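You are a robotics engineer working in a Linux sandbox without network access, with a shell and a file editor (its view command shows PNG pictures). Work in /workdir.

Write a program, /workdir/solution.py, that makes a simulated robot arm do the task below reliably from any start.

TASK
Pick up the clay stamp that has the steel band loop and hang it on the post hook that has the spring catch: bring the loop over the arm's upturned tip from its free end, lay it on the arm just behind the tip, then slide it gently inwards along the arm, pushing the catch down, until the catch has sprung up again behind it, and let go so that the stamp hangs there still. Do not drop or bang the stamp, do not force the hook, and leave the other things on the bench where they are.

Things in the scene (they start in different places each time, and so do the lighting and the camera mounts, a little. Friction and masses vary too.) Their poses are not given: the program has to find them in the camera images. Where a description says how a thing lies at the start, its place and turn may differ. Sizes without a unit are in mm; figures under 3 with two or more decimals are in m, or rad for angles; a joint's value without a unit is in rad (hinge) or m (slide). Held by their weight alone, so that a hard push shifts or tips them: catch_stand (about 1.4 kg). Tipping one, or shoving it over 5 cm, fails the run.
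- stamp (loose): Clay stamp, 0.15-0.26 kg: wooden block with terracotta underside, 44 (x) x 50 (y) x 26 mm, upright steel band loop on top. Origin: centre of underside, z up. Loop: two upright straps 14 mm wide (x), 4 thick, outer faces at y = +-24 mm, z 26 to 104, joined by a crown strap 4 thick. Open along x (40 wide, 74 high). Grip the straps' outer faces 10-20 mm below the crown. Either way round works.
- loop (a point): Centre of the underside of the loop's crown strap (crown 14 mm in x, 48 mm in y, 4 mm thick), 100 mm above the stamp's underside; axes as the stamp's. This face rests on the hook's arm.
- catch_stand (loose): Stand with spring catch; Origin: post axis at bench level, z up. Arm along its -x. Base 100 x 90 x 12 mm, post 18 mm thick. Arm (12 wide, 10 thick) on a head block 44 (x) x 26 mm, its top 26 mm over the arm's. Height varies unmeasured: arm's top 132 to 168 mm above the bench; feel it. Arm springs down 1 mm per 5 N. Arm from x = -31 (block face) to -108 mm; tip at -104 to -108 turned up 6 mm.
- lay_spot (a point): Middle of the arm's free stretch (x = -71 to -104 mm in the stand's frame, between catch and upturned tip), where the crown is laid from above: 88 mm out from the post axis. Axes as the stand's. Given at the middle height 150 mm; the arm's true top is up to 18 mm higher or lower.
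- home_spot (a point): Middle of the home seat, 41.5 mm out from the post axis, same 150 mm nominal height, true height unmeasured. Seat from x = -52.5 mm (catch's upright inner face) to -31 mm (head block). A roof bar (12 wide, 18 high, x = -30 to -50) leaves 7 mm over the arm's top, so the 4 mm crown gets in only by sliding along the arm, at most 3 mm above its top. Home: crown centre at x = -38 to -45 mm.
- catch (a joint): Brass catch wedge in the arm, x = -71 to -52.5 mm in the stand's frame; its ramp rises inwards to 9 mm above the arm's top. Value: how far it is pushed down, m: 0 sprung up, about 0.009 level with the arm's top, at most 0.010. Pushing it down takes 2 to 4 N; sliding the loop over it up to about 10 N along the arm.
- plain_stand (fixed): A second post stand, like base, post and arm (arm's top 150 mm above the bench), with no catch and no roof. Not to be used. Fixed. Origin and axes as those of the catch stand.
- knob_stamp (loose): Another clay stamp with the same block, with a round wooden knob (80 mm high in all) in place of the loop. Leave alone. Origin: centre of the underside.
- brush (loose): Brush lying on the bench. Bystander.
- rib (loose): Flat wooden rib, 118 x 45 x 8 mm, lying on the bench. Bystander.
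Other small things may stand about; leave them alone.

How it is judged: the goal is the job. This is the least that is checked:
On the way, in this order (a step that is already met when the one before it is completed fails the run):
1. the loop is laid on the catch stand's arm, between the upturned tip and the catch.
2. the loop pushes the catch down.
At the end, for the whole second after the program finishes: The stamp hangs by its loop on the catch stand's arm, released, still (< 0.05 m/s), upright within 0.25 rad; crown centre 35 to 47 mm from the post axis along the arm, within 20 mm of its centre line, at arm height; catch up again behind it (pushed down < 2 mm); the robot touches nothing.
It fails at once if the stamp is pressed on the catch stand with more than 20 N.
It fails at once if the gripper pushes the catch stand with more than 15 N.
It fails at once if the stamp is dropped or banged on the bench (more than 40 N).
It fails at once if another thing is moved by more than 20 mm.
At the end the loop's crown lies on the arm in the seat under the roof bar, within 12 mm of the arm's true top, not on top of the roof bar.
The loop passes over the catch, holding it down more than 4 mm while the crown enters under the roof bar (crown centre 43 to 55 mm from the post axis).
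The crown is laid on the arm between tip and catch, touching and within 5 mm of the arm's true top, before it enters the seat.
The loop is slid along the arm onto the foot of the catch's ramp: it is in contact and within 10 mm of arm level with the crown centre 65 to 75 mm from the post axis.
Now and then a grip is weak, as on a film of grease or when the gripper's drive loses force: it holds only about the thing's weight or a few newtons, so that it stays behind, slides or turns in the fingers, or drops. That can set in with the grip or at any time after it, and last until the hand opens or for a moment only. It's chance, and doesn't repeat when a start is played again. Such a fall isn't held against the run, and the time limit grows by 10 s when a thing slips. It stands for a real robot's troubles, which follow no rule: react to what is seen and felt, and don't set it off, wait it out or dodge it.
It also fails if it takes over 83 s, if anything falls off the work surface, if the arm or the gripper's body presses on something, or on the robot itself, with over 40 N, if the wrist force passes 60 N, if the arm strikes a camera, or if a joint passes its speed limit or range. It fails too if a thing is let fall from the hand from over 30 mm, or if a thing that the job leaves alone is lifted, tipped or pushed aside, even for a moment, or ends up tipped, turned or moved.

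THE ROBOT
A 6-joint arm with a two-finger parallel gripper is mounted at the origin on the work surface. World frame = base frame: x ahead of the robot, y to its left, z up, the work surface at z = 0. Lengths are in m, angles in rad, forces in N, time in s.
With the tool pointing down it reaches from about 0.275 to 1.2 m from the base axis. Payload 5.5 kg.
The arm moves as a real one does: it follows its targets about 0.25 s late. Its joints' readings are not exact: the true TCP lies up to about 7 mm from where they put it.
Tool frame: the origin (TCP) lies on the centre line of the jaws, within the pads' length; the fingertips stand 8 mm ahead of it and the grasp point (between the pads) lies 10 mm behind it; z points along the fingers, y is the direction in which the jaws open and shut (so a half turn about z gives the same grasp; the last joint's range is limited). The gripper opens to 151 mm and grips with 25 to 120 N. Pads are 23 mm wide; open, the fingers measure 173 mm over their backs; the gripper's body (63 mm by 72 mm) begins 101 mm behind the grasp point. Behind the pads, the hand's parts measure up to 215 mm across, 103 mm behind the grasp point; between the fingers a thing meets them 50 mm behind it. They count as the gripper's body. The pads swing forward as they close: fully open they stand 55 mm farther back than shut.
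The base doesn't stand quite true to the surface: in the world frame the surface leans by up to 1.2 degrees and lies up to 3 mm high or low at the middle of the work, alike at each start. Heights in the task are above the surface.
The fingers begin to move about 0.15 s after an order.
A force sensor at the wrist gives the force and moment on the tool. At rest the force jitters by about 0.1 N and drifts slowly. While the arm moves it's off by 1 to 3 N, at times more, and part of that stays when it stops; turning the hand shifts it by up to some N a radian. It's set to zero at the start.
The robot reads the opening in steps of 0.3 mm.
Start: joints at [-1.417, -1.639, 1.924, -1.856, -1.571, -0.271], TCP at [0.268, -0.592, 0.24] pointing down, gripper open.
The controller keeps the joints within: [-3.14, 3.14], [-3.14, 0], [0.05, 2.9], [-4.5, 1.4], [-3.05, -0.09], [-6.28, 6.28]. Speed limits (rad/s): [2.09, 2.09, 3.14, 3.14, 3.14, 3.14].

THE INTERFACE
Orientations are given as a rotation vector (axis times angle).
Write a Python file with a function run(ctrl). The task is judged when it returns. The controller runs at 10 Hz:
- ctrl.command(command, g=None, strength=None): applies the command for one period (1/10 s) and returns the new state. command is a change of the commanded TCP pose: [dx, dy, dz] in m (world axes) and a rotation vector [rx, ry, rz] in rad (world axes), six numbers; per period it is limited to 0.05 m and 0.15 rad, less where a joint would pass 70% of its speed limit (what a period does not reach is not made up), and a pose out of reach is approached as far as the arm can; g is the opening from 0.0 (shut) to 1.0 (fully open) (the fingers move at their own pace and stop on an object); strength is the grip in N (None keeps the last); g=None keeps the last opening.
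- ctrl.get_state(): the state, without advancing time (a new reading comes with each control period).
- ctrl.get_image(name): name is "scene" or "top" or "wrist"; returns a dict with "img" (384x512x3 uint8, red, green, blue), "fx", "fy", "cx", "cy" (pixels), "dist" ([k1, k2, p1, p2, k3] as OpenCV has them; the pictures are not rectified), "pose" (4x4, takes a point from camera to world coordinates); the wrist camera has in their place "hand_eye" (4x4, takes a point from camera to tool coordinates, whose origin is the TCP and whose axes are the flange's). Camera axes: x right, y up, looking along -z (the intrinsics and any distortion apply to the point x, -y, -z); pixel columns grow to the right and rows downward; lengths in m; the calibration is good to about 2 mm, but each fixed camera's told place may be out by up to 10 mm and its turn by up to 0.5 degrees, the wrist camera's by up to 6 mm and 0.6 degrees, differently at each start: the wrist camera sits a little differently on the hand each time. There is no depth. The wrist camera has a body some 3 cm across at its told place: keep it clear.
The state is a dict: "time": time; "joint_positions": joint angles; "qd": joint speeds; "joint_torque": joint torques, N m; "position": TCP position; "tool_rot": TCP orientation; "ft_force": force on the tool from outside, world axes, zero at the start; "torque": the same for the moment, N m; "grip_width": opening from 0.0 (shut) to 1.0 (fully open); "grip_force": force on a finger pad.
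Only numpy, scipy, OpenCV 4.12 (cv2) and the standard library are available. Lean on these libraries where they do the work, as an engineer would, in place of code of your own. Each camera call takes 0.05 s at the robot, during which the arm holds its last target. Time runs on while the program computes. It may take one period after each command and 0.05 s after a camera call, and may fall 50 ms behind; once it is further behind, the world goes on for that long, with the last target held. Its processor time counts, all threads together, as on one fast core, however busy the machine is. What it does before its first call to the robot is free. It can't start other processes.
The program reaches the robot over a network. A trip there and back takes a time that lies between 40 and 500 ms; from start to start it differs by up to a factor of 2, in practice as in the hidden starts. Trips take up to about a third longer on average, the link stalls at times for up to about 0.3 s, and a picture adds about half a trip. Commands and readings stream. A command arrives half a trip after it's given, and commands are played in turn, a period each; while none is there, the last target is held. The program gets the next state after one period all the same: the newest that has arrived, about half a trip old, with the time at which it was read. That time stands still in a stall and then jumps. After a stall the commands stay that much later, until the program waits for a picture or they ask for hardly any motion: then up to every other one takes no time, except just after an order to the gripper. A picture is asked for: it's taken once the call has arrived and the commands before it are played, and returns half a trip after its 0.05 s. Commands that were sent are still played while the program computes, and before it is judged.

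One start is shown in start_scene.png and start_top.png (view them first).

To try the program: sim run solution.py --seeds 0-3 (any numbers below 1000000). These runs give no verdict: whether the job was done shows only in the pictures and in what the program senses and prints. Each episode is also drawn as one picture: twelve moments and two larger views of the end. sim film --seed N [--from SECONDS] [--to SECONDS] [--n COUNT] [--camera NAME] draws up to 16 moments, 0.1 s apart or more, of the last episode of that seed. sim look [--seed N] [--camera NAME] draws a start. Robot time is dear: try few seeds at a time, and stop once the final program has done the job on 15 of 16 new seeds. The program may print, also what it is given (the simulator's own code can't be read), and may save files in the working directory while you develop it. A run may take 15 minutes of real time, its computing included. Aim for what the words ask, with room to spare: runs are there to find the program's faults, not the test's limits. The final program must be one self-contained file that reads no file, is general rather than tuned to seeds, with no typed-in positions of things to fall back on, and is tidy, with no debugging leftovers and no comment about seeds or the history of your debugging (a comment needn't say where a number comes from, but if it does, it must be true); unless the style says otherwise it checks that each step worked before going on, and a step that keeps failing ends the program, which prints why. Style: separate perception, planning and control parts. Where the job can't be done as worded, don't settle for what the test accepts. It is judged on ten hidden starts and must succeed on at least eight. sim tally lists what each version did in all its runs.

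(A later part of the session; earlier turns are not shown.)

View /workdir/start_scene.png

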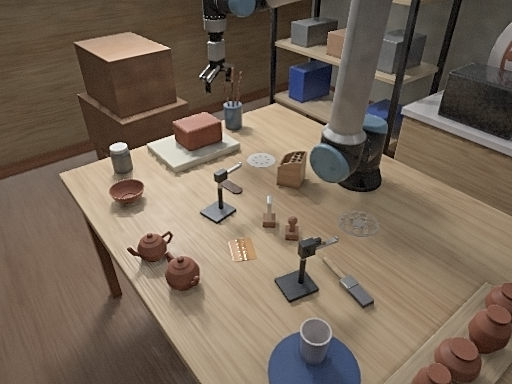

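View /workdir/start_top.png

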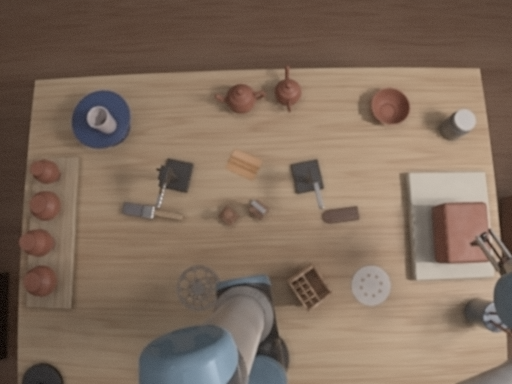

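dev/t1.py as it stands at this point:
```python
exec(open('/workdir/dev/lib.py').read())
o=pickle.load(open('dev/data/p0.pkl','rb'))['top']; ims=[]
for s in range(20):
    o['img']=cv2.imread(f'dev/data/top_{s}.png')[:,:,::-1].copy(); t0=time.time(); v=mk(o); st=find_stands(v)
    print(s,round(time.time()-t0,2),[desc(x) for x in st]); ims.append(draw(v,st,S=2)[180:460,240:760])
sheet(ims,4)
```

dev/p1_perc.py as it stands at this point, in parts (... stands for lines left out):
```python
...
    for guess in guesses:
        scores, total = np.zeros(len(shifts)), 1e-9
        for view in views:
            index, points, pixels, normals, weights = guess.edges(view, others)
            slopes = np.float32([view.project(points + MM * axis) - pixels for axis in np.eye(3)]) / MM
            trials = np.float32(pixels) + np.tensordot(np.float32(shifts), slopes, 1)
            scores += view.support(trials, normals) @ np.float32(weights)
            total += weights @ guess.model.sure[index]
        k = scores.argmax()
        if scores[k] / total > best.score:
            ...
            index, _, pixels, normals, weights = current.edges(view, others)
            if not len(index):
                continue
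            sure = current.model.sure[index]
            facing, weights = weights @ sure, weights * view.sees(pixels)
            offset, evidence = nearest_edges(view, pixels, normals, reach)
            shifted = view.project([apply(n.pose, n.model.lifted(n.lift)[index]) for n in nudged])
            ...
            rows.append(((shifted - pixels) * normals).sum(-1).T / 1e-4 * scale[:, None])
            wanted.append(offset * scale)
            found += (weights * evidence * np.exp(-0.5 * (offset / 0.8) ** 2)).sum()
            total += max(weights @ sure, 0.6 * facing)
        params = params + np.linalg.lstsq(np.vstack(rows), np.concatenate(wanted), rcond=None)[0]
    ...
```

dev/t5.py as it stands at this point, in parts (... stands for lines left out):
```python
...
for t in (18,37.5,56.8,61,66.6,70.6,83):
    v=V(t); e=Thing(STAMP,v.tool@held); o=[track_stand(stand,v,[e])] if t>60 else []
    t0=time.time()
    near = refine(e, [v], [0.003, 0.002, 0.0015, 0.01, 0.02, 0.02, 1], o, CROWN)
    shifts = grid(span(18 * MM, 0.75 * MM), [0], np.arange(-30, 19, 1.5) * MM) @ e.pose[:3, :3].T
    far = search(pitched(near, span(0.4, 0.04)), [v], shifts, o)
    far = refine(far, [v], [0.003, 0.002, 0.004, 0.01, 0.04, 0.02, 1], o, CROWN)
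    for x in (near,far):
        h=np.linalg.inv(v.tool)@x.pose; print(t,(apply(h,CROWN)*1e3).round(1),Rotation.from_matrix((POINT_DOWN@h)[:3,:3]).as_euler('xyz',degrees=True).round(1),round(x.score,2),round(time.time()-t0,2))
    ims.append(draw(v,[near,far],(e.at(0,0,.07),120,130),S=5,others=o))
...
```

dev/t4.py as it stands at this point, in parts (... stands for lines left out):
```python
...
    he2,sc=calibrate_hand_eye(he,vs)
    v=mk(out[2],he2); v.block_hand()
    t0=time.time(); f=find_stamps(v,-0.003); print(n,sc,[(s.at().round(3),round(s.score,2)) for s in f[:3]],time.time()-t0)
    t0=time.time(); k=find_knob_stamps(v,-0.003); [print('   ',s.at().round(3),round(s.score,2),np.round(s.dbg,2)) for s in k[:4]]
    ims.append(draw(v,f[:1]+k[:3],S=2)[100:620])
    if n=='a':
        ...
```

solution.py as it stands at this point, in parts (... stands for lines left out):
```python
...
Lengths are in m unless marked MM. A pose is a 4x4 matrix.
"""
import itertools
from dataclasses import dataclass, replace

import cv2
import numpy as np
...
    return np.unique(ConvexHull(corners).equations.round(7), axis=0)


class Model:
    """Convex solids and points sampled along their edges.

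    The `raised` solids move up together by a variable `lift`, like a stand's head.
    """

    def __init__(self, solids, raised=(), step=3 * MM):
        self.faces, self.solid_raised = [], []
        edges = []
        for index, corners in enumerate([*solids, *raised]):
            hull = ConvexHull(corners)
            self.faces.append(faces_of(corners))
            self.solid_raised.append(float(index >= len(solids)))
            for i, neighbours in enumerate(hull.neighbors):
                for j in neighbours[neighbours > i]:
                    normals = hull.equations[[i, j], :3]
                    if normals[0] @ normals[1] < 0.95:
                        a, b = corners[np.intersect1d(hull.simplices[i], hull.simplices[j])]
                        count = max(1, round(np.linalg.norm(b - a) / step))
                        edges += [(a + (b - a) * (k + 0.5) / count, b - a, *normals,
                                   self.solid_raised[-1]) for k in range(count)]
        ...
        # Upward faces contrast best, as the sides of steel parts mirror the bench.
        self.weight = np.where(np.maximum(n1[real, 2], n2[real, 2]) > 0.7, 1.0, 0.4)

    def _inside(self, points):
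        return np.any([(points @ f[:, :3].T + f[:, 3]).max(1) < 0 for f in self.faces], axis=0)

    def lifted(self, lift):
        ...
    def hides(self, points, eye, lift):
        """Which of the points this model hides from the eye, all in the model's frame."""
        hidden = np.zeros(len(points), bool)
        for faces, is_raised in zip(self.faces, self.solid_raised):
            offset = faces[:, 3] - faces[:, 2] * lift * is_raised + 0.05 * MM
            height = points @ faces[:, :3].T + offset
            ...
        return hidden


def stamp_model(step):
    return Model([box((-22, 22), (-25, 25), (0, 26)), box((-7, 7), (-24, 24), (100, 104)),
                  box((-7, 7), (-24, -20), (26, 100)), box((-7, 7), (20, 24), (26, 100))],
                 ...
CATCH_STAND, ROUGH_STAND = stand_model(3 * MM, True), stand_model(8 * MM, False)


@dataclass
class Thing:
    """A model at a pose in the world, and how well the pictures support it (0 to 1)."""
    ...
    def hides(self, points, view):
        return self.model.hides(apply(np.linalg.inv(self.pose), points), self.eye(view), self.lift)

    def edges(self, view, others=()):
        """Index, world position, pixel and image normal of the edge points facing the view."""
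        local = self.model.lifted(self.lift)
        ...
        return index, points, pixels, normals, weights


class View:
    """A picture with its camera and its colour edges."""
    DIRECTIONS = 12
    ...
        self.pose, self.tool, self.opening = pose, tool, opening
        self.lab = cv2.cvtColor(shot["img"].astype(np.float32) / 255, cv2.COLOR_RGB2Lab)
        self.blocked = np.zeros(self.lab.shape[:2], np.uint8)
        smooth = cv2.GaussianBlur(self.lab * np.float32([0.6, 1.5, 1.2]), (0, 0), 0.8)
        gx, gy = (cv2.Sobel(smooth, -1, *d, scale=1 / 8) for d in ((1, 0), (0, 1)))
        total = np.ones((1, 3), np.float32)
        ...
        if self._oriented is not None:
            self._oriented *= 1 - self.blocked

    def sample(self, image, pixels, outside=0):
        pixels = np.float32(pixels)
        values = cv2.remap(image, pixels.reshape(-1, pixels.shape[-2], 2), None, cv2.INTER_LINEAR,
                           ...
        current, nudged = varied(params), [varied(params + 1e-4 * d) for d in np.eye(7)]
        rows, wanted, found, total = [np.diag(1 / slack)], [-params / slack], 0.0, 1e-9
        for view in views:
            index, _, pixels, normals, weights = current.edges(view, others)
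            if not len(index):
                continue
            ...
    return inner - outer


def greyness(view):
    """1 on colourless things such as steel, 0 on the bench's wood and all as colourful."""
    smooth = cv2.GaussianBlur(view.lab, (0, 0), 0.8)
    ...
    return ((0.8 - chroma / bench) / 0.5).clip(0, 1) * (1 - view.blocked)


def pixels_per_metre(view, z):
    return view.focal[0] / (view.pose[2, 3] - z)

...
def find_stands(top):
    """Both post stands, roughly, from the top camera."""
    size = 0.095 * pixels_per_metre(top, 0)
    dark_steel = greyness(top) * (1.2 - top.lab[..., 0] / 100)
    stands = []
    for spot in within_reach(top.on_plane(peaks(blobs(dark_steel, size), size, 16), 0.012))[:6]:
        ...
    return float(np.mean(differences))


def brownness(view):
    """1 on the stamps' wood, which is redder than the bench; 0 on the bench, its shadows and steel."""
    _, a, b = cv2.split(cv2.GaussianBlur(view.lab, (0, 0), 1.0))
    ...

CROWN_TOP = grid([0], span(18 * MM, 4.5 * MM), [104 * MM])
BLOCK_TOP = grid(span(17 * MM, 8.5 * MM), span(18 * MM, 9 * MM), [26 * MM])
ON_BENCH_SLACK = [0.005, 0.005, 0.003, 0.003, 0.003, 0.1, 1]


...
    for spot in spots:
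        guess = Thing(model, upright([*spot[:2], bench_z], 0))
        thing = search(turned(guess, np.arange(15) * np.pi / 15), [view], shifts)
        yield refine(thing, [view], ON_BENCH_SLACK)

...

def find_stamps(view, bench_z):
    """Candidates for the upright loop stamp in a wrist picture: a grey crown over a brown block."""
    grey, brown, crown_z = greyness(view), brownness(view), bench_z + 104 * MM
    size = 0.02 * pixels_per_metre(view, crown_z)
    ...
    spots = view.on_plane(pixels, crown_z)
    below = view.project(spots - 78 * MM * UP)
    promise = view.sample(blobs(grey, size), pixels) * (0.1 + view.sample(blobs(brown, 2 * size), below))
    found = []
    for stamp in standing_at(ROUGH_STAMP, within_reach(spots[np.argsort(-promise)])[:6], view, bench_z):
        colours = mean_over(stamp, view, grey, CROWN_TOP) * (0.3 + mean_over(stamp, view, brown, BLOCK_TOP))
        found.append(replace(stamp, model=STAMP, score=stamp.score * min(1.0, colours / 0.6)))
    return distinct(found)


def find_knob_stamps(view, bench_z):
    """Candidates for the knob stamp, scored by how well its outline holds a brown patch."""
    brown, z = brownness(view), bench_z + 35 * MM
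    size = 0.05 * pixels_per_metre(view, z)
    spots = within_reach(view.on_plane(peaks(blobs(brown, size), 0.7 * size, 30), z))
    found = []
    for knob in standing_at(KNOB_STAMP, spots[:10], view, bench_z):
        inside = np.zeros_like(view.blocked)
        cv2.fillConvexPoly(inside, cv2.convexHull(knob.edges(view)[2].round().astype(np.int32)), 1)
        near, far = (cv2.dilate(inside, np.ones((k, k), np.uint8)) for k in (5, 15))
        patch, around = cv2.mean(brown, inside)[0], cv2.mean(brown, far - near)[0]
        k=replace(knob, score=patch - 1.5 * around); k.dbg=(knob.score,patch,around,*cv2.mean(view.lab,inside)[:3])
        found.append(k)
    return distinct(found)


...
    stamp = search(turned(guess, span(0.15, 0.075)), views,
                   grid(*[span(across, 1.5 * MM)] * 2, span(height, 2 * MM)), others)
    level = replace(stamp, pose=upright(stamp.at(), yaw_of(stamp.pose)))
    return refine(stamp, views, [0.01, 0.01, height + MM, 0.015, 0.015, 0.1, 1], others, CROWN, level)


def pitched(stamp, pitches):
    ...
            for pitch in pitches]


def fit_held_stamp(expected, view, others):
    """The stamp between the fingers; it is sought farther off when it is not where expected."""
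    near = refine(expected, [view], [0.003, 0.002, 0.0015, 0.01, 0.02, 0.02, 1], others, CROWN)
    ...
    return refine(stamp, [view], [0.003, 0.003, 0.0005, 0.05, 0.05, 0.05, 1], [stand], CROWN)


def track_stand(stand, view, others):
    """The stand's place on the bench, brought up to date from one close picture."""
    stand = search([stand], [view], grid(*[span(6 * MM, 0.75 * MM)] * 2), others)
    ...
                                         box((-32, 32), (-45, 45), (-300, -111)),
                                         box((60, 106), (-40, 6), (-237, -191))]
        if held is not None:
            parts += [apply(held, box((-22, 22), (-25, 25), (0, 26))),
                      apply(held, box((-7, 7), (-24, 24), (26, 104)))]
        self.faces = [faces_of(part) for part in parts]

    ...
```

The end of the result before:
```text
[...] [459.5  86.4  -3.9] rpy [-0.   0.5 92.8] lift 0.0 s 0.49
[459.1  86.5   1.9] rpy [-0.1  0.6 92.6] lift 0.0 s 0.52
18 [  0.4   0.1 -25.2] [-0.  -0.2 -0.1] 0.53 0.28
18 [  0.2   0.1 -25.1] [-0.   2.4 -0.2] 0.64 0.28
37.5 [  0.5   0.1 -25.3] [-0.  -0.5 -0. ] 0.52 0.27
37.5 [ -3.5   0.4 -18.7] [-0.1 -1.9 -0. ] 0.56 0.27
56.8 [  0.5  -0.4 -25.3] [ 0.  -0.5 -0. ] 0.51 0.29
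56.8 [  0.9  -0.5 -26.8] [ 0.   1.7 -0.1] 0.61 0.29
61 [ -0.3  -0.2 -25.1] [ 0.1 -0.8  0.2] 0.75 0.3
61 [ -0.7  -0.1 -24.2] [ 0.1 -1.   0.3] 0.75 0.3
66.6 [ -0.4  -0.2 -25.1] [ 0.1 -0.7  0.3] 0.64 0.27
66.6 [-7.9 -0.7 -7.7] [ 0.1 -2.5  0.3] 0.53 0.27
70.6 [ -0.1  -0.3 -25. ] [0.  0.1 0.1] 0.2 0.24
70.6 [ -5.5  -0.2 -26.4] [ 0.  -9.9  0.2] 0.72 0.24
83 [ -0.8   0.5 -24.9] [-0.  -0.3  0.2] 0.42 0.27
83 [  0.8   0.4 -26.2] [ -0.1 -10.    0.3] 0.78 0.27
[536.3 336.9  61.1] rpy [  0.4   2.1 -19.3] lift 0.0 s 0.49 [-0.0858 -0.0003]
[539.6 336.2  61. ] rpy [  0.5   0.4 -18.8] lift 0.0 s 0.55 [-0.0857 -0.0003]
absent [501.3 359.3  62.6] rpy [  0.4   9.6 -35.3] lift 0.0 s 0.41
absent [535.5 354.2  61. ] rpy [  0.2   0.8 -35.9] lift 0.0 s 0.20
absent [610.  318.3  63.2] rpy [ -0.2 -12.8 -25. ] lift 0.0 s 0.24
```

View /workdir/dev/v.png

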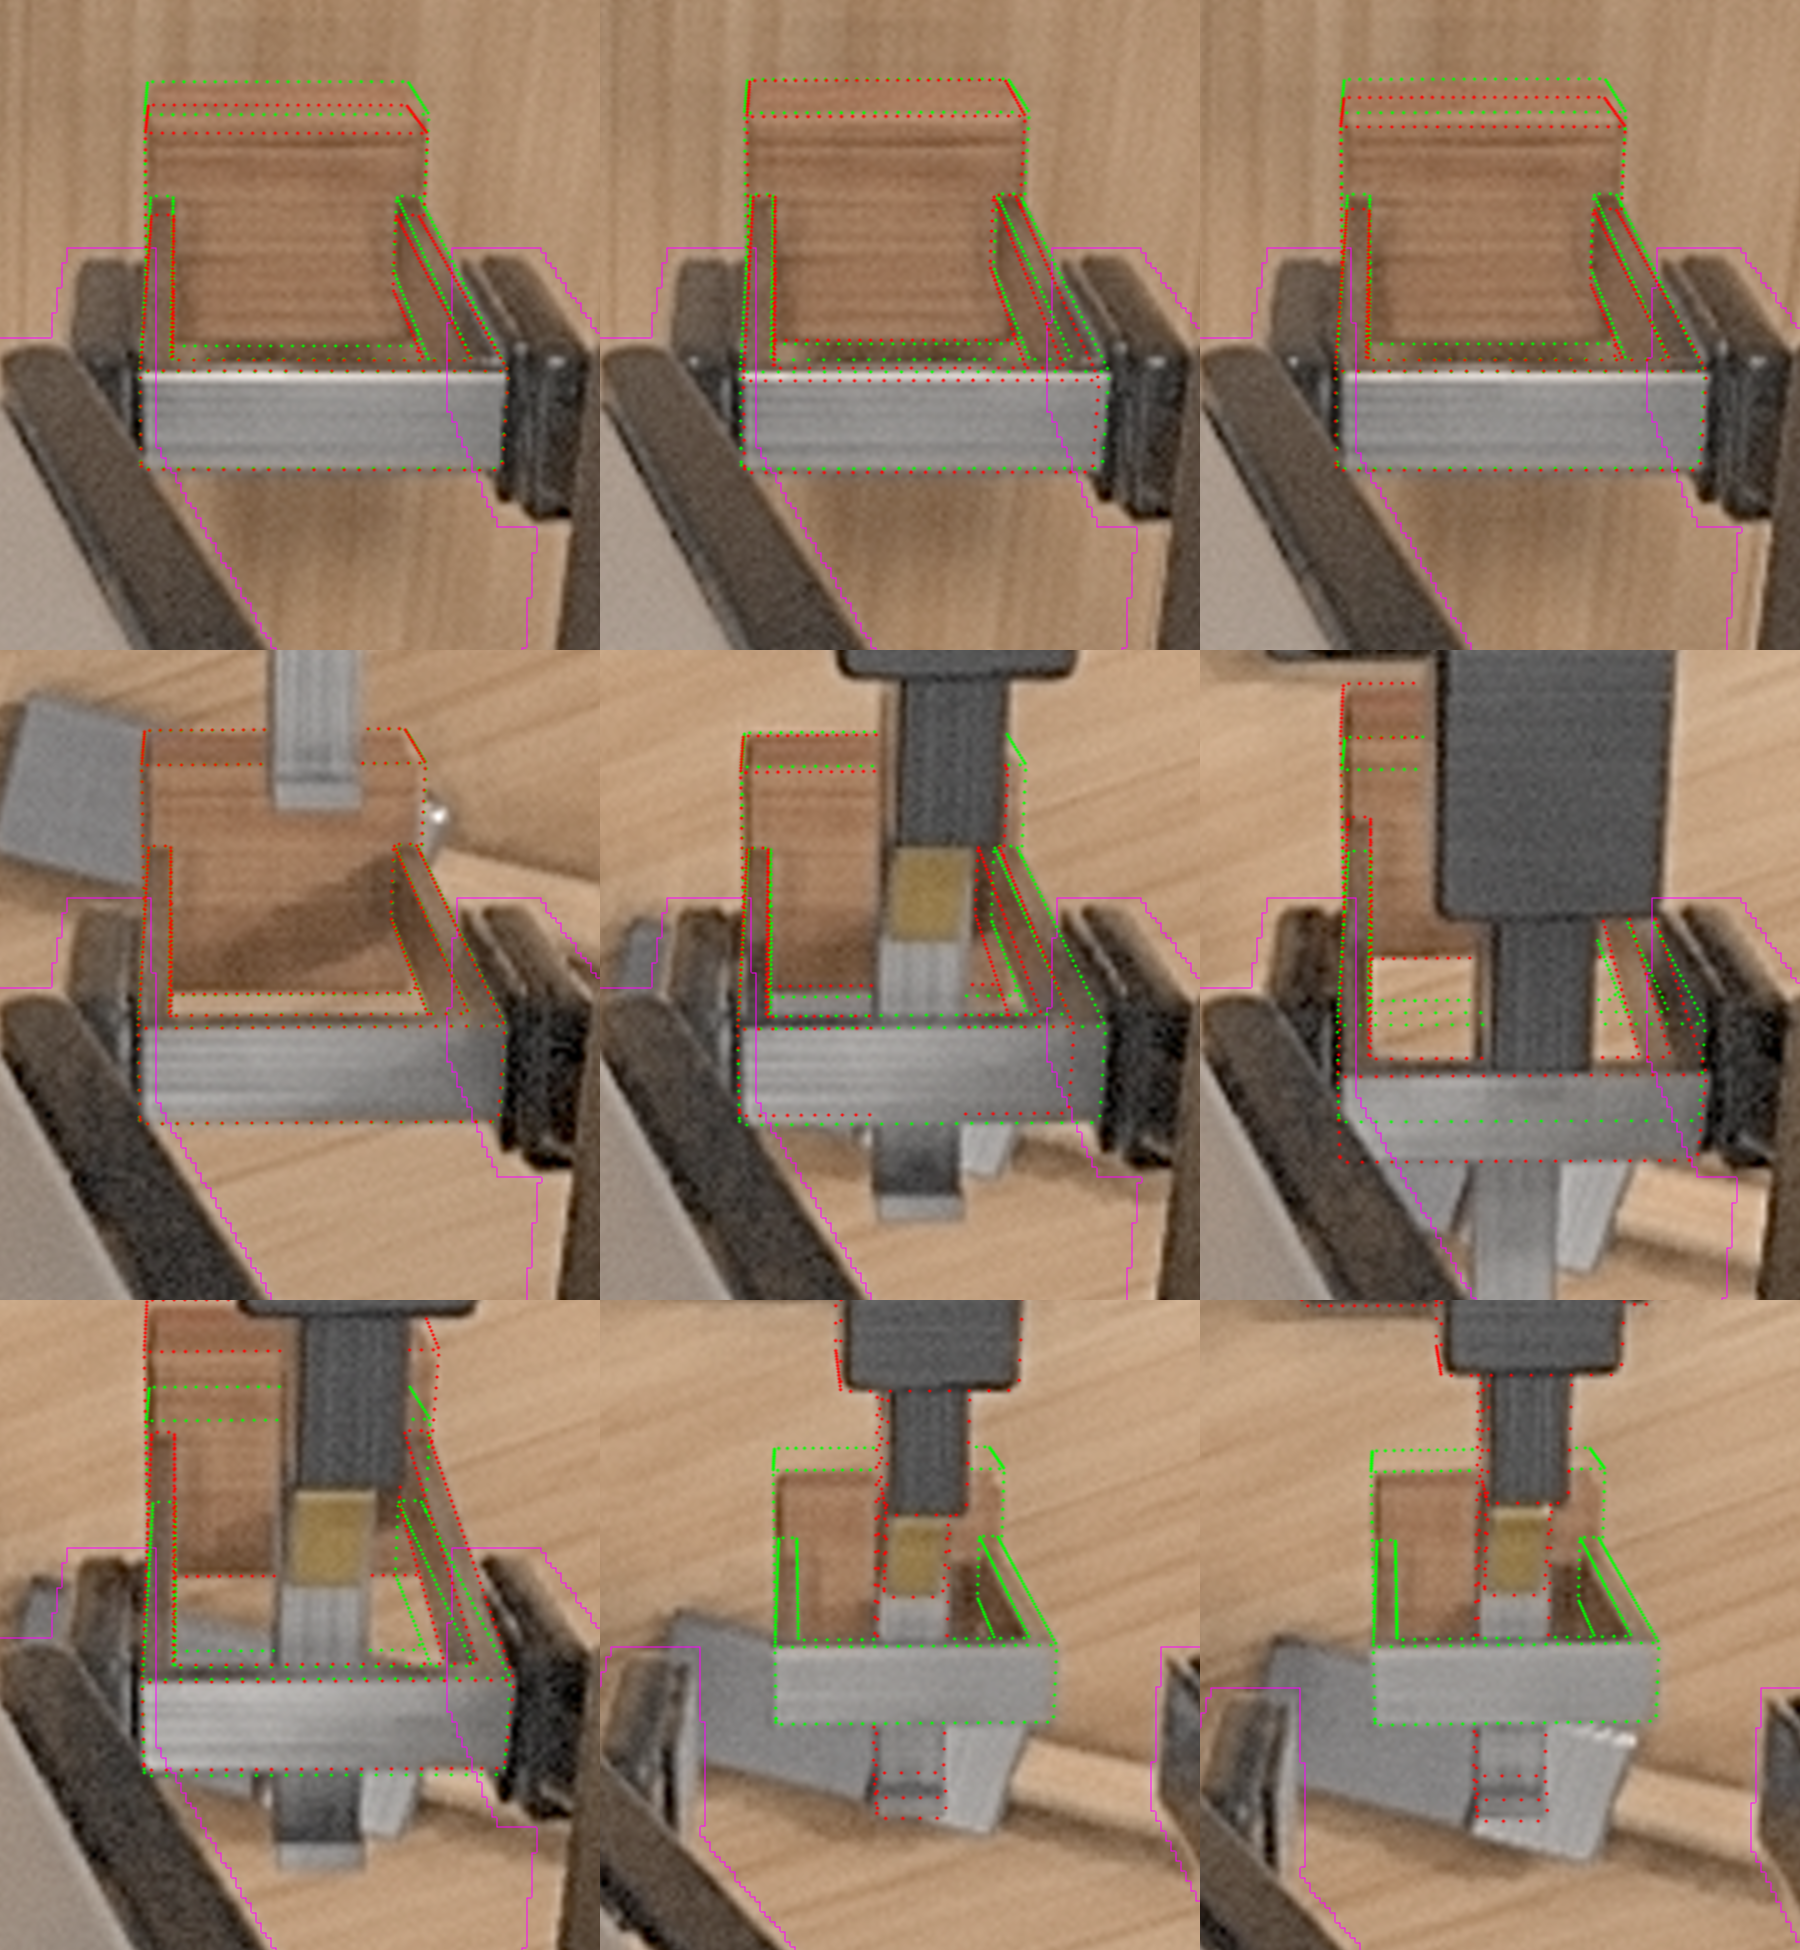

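```bash
cd /workdir; python3 - <<'E'
exec(open('dev/ed.py').read())
cut('p1_perc','class Model:','    def _inside','''class Model:
    """Convex solids and points sampled along their edges.

    The `raised` solids are of steel and move up together by a variable `lift`, like a stand's head.
    """

    def __init__(self, step, steel=(), wood=(), raised=()):
        solids = [(corners, kind == "wood", float(kind == "raised")) for kind, group in
                  (("steel", steel), ("wood", wood), ("raised", raised)) for corners in group]
        self.solids = [(faces_of(corners), is_raised) for corners, _, is_raised in solids]
        samples = [(*sample, *flags) for corners, *flags in solids for sample in edge_samples(corners, step)]
        columns = [np.array(column) for column in zip(*samples)]
        points, (n1, n2) = columns[0], columns[2].transpose(1, 0, 2)
        side1, side2, corner = (self._inside(points + 0.2 * MM * d) for d in (n1 - n2, n2 - n1, n1 + n2))
        real = (side1 | side2) == corner      # drops the seams between flush solids
        self.points, self.along, self.normals, self.widths, self.wooden, self.raised = (c[real] for c in columns)
        self.weight = np.ones(len(self.points))

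''')
cut('p1_perc','def stamp_model','@dataclass','''BLOCK = box((-22, 22), (-25, 25), (0, 26))


def stamp_model(step):
    loop = [box((-7, 7), (-24, 24), (100, 104)), box((-7, 7), (-24, -20), (26, 100)),
            box((-7, 7), (20, 24), (26, 100))]
    return Model(step, steel=loop, wood=[BLOCK])


def knob_stamp_model(step):
    knob = [(15 * np.cos(t), 15 * np.sin(t), z) for t in np.arange(12) * np.pi / 6 for z in (64, 66)]
    return Model(step, wood=[BLOCK, np.array(knob) * MM])


def stand_model(step, with_catch):
    head = [box((-31, 13), (-13, 13), (136, 176)), box((-104, -31), (-6, 6), (140, 150)),
            prism(6, [(-104, 140), (-108, 140), (-110, 156), (-106, 156), (-104, 150)])]
    if with_catch:
        head += [box((-50, -31), (-6, 6), (157, 175)),
                 prism(5, [(-71, 150.5), (-52.5, 150.5), (-52.5, 159)])]
    return Model(step, steel=[box((-36, 64), (-45, 45), (0, 12))], raised=head)


def fingertip_model():
    """The ends of the fully open fingers, in the tool frame."""
    half, tip = MAX_OPENING / 2 / MM, fingertip_z(MAX_OPENING) / MM
    model = Model(1.5 * MM, steel=[box((-11.5, 11.5), (side * half, side * (half + 10)), (tip - 30, tip))
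                                   for side in (-1, 1)])
    model.weight = 1.0 * (model.points[:, 2] > (tip - 0.1) * MM)
    return model


STAMP, ROUGH_STAMP = stamp_model(2 * MM), stamp_model(6 * MM)
KNOB_STAMP = knob_stamp_model(6 * MM)
CATCH_STAND, ROUGH_STAND = stand_model(3 * MM, True), stand_model(8 * MM, False)
FINGERTIPS = fingertip_model()

# The edge points of a model that face a camera: their index in the model, place in the world
# and in the picture, normal in the picture, weight, and whether they are sure to show.
Edges = namedtuple("Edges", "index points pixels normals weights sure")


''')
cut('p1_perc','    def edges(self, view','class View:','''    def visible(self, local, view, others):
        """Which points, given in this thing's frame, neither it nor the others hide."""
        hidden = self.model.hides(local, self.eye(view), self.lift)
        for other in others:
            hidden |= other.hides(apply(self.pose, local), view)
        return ~hidden

    def edges(self, view, others=()):
        model, local = self.model, self.model.lifted(self.lift)
        index = np.flatnonzero(self.visible(local, view, others))
        points = apply(self.pose, local[index])
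        pixels = view.project(points)
        tangent = view.project(points + model.along[index] @ self.pose[:3, :3].T * MM) - pixels
        length = np.linalg.norm(tangent, axis=1) + 1e-9
        # Breadth in pixels of the two faces at each edge, negative where they face away.
        sight = self.eye(view) - local[index]
        breadth = (model.normals[index] * sight[:, None]).sum(-1) * model.widths[index]
        breadth *= view.focal[0] / (sight ** 2).sum(-1, keepdims=True)
        # Wood shows its outline. Steel shows the rims of its upward faces, as its sides mirror the bench.
        sure = np.where(model.wooden[index], breadth.min(1) < 0, model.normals[index, :, 2].max(1) > 0.7)
        # A face seen edge-on shows as one line, which must not count twice.
        apart = np.where(breadth > 0, breadth / 2.5, 1).min(1).clip(0, 1)
        weights = np.where(sure, 1, np.where(model.wooden[index], 0.15, 0.4) * apart)
        weights = weights * model.weight[index] * length / length.max(initial=1e-9)
        return Edges(index, points, pixels, tangent[:, ::-1] * [-1, 1] / length[:, None], weights, sure)


''')
sub('p1_perc',("for f in self.faces], axis=0)","for f, _ in self.solids], axis=0)"),("zip(self.faces, self.solid_raised)","self.solids"),
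("index, points, pixels, normals, weights = guess.edges(view, others)","_, points, pixels, normals, weights, sure = guess.edges(view, others)"),
("weights @ guess.model.sure[index]","weights @ sure"),
("index, _, pixels, normals, weights = current","index, _, pixels, normals, weights, sure = current"),
("            sure = current.model.sure[index]\n",""),
("knob.edges(view)[2]","knob.edges(view).pixels"),
("[0.6, 1.5, 1.2]","[0.45, 2.0, 1.2]"),
("        k=replace(knob, score=patch - 1.5 * around); k.dbg=(knob.score,patch,around,*cv2.mean(view.lab,inside)[:3])\n        found.append(k)\n","        found.append(replace(knob, score=patch - 1.5 * around))\n"),
)
cut('p1_perc','def greyness','def pixels_per_metre','')
cut('p1_perc','def brownness','ON_BENCH_SLACK','''CROWN_TOP = grid([0], span(20 * MM, 2.5 * MM), [104.2 * MM])
BLOCK_TOP = grid(span(18 * MM, 6 * MM), span(21 * MM, 7 * MM), [26.2 * MM])


def colour_checked(stamp, view, others=()):
    """The stamp, with its score lowered unless its crown looks grey and its block brown."""
    score = stamp.score
    for image, points, enough in ((view.greyness, CROWN_TOP, 0.6), (view.brownness, BLOCK_TOP, 0.35)):
        pixels = view.project(apply(stamp.pose, points))
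        seen = stamp.visible(points, view, others) & view.sees(pixels)
        if seen.any():
            score *= min(1.0, 0.2 + 0.8 * view.sample(image, pixels)[seen].mean() / enough)
    return replace(stamp, score=score)


''')
sub('p1_perc',("    def sample(self, image",'''    @cached_property
    def greyness(self):
        """1 on colourless things such as steel, 0 on the bench's wood and all that is as colourful."""
        _, a, b = cv2.split(cv2.GaussianBlur(self.lab, (0, 0), 0.8))
        chroma = cv2.magnitude(a, b)
        bench = float(np.percentile(chroma[self.blocked == 0][::7], 60))
        return ((0.8 - chroma / bench) / 0.5).clip(0, 1) * (1 - self.blocked)

    @cached_property
    def brownness(self):
        """1 on the stamps' wood, which is redder than the bench; 0 on the bench, its shadows and steel."""
        _, a, b = cv2.split(cv2.GaussianBlur(self.lab, (0, 0), 1.0))
        bench = float(np.median((a / np.maximum(b, 1))[self.blocked == 0][::7]))
        return ((a - bench * b - 0.5) / 4).clip(0, 1) * (b / 6 - 1).clip(0, 1) * (1 - self.blocked)

    def sample(self, image'''),("greyness(top)","top.greyness"),("greyness(view)","view.greyness"),("brownness(view)","view.brownness"))
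cut('p1_perc','    found = []\n    for stamp in standing_at','def find_knob','''    stamps = standing_at(ROUGH_STAMP, within_reach(spots[np.argsort(-promise)])[:6], view, bench_z)
    return distinct(replace(colour_checked(stamp, view), model=STAMP) for stamp in stamps)


''')
sub('p1_perc',("    return refine(stamp, views, [0.01, 0.01, height + MM, 0.015, 0.015, 0.1, 1], others, CROWN, level)\n","    stamp = refine(stamp, views, [0.01, 0.01, height + MM, 0.015, 0.015, 0.1, 1], others, CROWN, level)\n    return colour_checked(stamp, views[-1], others)\n"))
cut('p1_perc','def fit_held_stamp','def track_stand','''def fit_held_stamp(expected, view, others, resting):
    """The stamp between the fingers, where expected unless it is clearly elsewhere.

    In the air it can have slid down; resting on the arm it can have stayed behind along it.
    Either way it can have turned about the closing axis.
    """
    slack = [0.003, 0.002, 0.001, 0.01, 0.03, 0.02, 1]
    near = refine(expected, [view], slack, others, CROWN)
    if resting:
        shifts = grid(np.arange(-22, 10, 0.5) * MM, [0]) @ upright([0, 0, 0], yaw_of(near.pose))[:3, :3].T
    else:
        shifts = grid([0], [0], np.arange(-34, 4, 0.75) * MM)
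    far = refine(search(pitched(near, span(0.4, 0.02)), [view], shifts, others), [view], slack, others, CROWN)
    return colour_checked(far if far.score > 1.1 * near.score else near, view, others)


def fit_hanging_stamp(stand, view):
    """The stamp hanging anywhere on the stand's arm."""
    guess = Thing(STAMP, stand.pose @ pose_of([(TIP_X + HOME_X) / 2, 0, NOMINAL_ARM_Z + stand.lift] - CROWN))
    shifts = grid(span(40 * MM, MM), span(12 * MM, MM)) @ stand.pose[:3, :3].T
    stamp = search(turned(guess, span(0.24, 0.06)), [view], shifts, [stand])
    return follow_swing(stamp, stand, view)


def follow_swing(stamp, stand, view):
    """The hanging stamp in a new picture, in which it may have swung about its crown."""
    stamp = search(pitched(stamp, span(0.3, 0.02)), [view], grid(*[span(2 * MM, 0.5 * MM)] * 2), [stand])
    stamp = refine(stamp, [view], [0.003, 0.003, 0.0005, 0.05, 0.05, 0.05, 1], [stand], CROWN)
    return colour_checked(stamp, view, [stand])


''')
sub('p0_head',("from dataclasses import dataclass, replace\n","from collections import namedtuple\nfrom dataclasses import dataclass, replace\nfrom functools import cached_property\n"))
sub('p2_plan',("apply(held, box((-22, 22), (-25, 25), (0, 26))),\n                      apply","apply(held, BLOCK), apply"))
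s=open('dev/t5.py').read()
a=s.index("    near = refine"); b=s.index("    for x in (near,far)")
s=s[:a]+"    near=refine(e, [v], [0.003, 0.002, 0.001, 0.01, 0.03, 0.02, 1], o, CROWN); far=fit_held_stamp(e,v,o,t>62)\n"+s[b:]
open('dev/t5.py','w').write(s)
E
sed -i "s/,np.round(s.dbg,2)//" dev/t4.py
export OMP_NUM_THREADS=1; python3 dev/t4.py;python3 dev/t1.py | sed 's/rpy [^]]*]//g';  python3 dev/t5.py
```

View /workdir/dev/v.png

```text
0.3054 0.6190226886902497 [(array([ 0.484, -0.005, -0.003]), np.float64(0.5)), (array([ 0.476, -0.363, -0.003]), np.float64(0.22)), (array([ 0.493,  0.166, -0.003]), np.float64(0.12))] 0.27006077766418457
    [ 0.497  0.084 -0.003] 0.71
    [ 0.799 -0.417 -0.003] 0.28
    [ 0.472 -0.021 -0.003] 0.19
    [ 0.792 -0.134 -0.003] 0.19
0.3154 0.7019032010838467 [(array([ 0.559,  0.012, -0.003]), np.float64(0.54)), (array([ 0.576,  0.209, -0.003]), np.float64(0.07)), (array([ 0.525,  0.354, -0.003]), np.float64(0.06))] 0.26410961151123047
    [ 0.559  0.012 -0.003] 0.65
    [ 0.495  0.683 -0.003] 0.48
    [ 0.589  0.687 -0.002] 0.26
    [ 0.859 -0.11  -0.003] 0.26
0.3409 0.6974368944863543 [(array([ 0.468,  0.733, -0.003]), np.float64(0.17)), (array([ 0.562,  0.125, -0.003]), np.float64(0.05)), (array([ 0.668,  0.121, -0.003]), np.float64(0.05))] 0.2701079845428467
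    [ 0.449  0.07  -0.003] 0.83
    [ 0.589 -0.166 -0.003] 0.52
    [ 0.591  0.685 -0.003] 0.22
    [ 0.357  0.898 -0.003] 0.19
0.2991 0.6319728330872904 [(array([ 0.465,  0.161, -0.003]), np.float64(0.39)), (array([ 0.4  , -0.066, -0.003]), np.float64(0.1)), (array([ 0.604,  0.15 , -0.003]), np.float64(0.08))] 0.2601585388183594
    [ 0.505 -0.076 -0.003] 0.82
    [ 0.811 -0.404 -0.003] 0.41
    [ 0.447 -0.375 -0.003] 0.22
    [ 0.484  0.629 -0.003] 0.15
0.3374 0.5764512805487507 [(array([ 0.515,  0.193, -0.003]), np.float64(0.4)), (array([ 0.608, -0.279, -0.003]), np.float64(0.08)), (array([ 0.597,  0.229, -0.003]), np.float64(0.06))] 0.20644474029541016
    [ 0.515 -0.114 -0.003] 0.69
    [ 0.361  0.709 -0.003] 0.62
    [ 0.752 -0.385 -0.003] 0.6
    [ 0.482 -0.353 -0.003] 0.27
0.3186 0.6241951258876376 [(array([ 0.581, -0.179, -0.003]), np.float64(0.41)), (array([ 0.586, -0.272, -0.003]), np.float64(0.06)), (array([ 0.606,  0.17 , -0.003]), np.float64(0.06))] 0.22790789604187012
    [ 0.587  0.686 -0.002] 0.76
    [ 0.462  0.08  -0.003] 0.48
    [ 0.767 -0.358 -0.003] 0.46
    [ 0.477  0.673 -0.003] 0.42
a 0.5849097362525915 [(array([ 0.548, -0.068, -0.003]), np.float64(0.54)), (array([ 0.571,  0.241, -0.003]), np.float64(0.08)), (array([ 0.256, -0.174, -0.003]), np.float64(0.06))] 0.2324533462524414
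    [ 0.476  0.068 -0.003] 0.91
    [ 0.549 -0.068 -0.003] 0.48
    [ 0.446 -0.331 -0.003] 0.28
    [ 0.486 -0.368 -0.003] 0.27
0 0.64 ['[ 630.6 -101.5    0. ]  lift 3.9 s 0.32', '[622.7 303.9   0. ]  lift 3.5 s 0.18']
1 0.46 ['[ 619.6 -287.2   -0. ]  lift -3.0 s 0.27', '[622.8 201.3  -0. ]  lift 1.1 s 0.26']
2 0.41 ['[ 665.2 -234.9   -0. ]  lift 0.8 s 0.30', '[659.5 178.9  -0. ]  lift -2.2 s 0.30']
3 0.46 ['[ 653.8 -224.7   -0. ]  lift -3.2 s 0.33', '[665.3 208.1  -0. ]  lift -2.6 s 0.33']
4 0.5 ['[ 564.1 -352.4   -0. ]  lift 1.6 s 0.31', '[590.3 103.7  -0. ]  lift 0.9 s 0.27']
5 0.48 ['[ 636.5 -300.5   -0. ]  lift 3.2 s 0.30', '[672.  186.9  -0. ]  lift -1.1 s 0.29']
6 0.4 ['[ 642.7 -306.5    0. ]  lift 1.0 s 0.23', '[627.7 125.8   0. ]  lift 1.0 s 0.16']
7 0.52 ['[670.4 121.9  -0. ]  lift -2.5 s 0.33', '[ 669.2 -340.3    0. ]  lift -0.0 s 0.25']
8 0.48 ['[ 620.4 -230.5    0. ]  lift -0.4 s 0.34', '[613.4 269.1   0. ]  lift -2.7 s 0.27']
9 0.49 ['[ 680.4 -214.    -0. ]  lift -0.8 s 0.31', '[680.6 182.3  -0. ]  lift -2.3 s 0.30']
10 0.48 ['[ 668.8 -284.4   -0. ]  lift 1.5 s 0.27', '[708.4 168.3   0. ]  lift 0.4 s 0.27']
11 0.6 ['[ 614.6 -212.8   -0. ]  lift -2.5 s 0.32', '[613.  199.2  -0. ]  lift 2.0 s 0.30']
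12 0.39 ['[656.8 309.4   0. ]  lift -0.1 s 0.31', '[ 652.6 -199.3   -0. ]  lift 2.1 s 0.27']
13 0.47 ['[575.3 264.6  -0. ]  lift -1.9 s 0.29', '[ 538.1 -178.    -0. ]  lift 0.1 s 0.23']
14 0.35 ['[680.4 268.1   0. ]  lift -1.8 s 0.30', '[ 658.4 -171.9   -0. ]  lift -2.2 s 0.29']
15 0.43 ['[ 612.7 -195.2   -0. ]  lift 1.4 s 0.28', '[629.6 307.2  -0. ]  lift 5.0 s 0.19']
16 0.5 ['[ 547.4 -346.5   -0. ]  lift -0.3 s 0.29', '[537.3 137.5  -0. ]  lift 0.8 s 0.28']
17 0.45 ['[ 590.8 -249.7    0. ]  lift 1.2 s 0.24', '[633.9 183.5  -0. ]  lift -2.6 s 0.22']
18 0.49 ['[ 608.3 -311.3    0. ]  lift 0.2 s 0.30', '[594.3 153.   -0. ]  lift 1.9 s 0.28']
19 0.51 ['[630.8 166.6  -0. ]  lift 1.4 s 0.30', '[ 622.1 -300.5    0. ]  lift 0.8 s 0.28']
0.6455687463254174
['[ 630.5 -101.5    0. ] rpy [0.  0.  9.8] lift 3.6 s 0.31', '[622.7 303.8   0. ] rpy [ -0.    0.  -21.1] lift 3.4 s 0.17']
['[ 627.8 -101.1   -0.3] rpy [ 0.   0.  10.9] lift -4.4 s 0.47', '[618.6 306.8   0.1] rpy [ -0.    0.  -20.1] lift 19.3 s 0.50']
['[455.6  90.2  -4. ] rpy [-0.  0. 96.] lift 0.0 s 0.38', '[ 576.6 -133.9   -3.9] rpy [ 0.   0.  98.7] lift 0.0 s 0.08', '[ 540.4 -139.9   -4. ] rpy [-0.   0.  97.9] lift 0.0 s 0.06', '[530.3 369.2  -4. ] rpy [-0.  0. 62.] lift 0.0 s 0.05', '[ 627.8 -137.2   -4.1] rpy [ -0.   -0.  109.1] lift 0.0 s 0.04']
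[620.2 307.   -4.6] rpy [ -0.4   0.3 -19.6] lift 15.1 s 0.48
[458.8  86.3  -3.8] rpy [ 0.2  0.4 92.6] lift 0.0 s 0.38
[458.9  86.6   2.3] rpy [ 0.1  0.5 92.7] lift 0.0 s 0.46
18 [  0.2   0.1 -25.1] [-0.  -0.3 -0. ] 0.5 0.18
18 [  0.2   0.1 -25.1] [-0.  -0.3 -0. ] 0.5 0.18
37.5 [ -0.1   0.1 -25.1] [-0.  -0.6 -0. ] 0.46 0.17
37.5 [ -0.1   0.1 -25.1] [-0.  -0.6 -0. ] 0.46 0.17
56.8 [  0.2  -0.4 -25.1] [ 0.1 -0.5  0.1] 0.47 0.16
56.8 [  0.2  -0.4 -25.1] [ 0.1 -0.5  0.1] 0.47 0.16
61 [ -0.3  -0.1 -25. ] [ 0.  -0.7  0.2] 0.65 0.21
61 [ -0.3  -0.1 -25. ] [ 0.  -0.7  0.2] 0.65 0.21
66.6 [ -0.5  -0.2 -25. ] [ 0.1 -0.6  0.3] 0.51 0.2
66.6 [ -0.5  -0.2 -25. ] [ 0.1 -0.6  0.3] 0.51 0.2
70.6 [ -0.2  -0.3 -25. ] [0.  0.2 0.1] 0.18 0.19
70.6 [ -6.1  -0.2 -25. ] [ 0.  -9.9  0.2] 0.63 0.19
83 [ -0.7   0.4 -25. ] [-0.  -0.6  0.3] 0.37 0.2
83 [  0.2   0.5 -25. ] [-0.  -9.8  0.4] 0.67 0.2
[531.4 338.7  61.3] rpy [  0.4   5.  -19.2] lift 0.0 s 0.43 [-0.086  -0.0005]
[534.8 337.8  61.1] rpy [  0.6   3.2 -18.9] lift 0.0 s 0.46 [-0.0859 -0.0005]
absent [497.1 353.8  62.4] rpy [ -1.6   9.6 -34.4] lift 0.0 s 0.09
absent [535.2 353.2  60.9] rpy [ -0.5   0.9 -33.8] lift 0.0 s 0.03
absent [541.9 345.4  62.4] rpy [ -0.3  -9.2 -19.3] lift 0.0 s 0.02
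```

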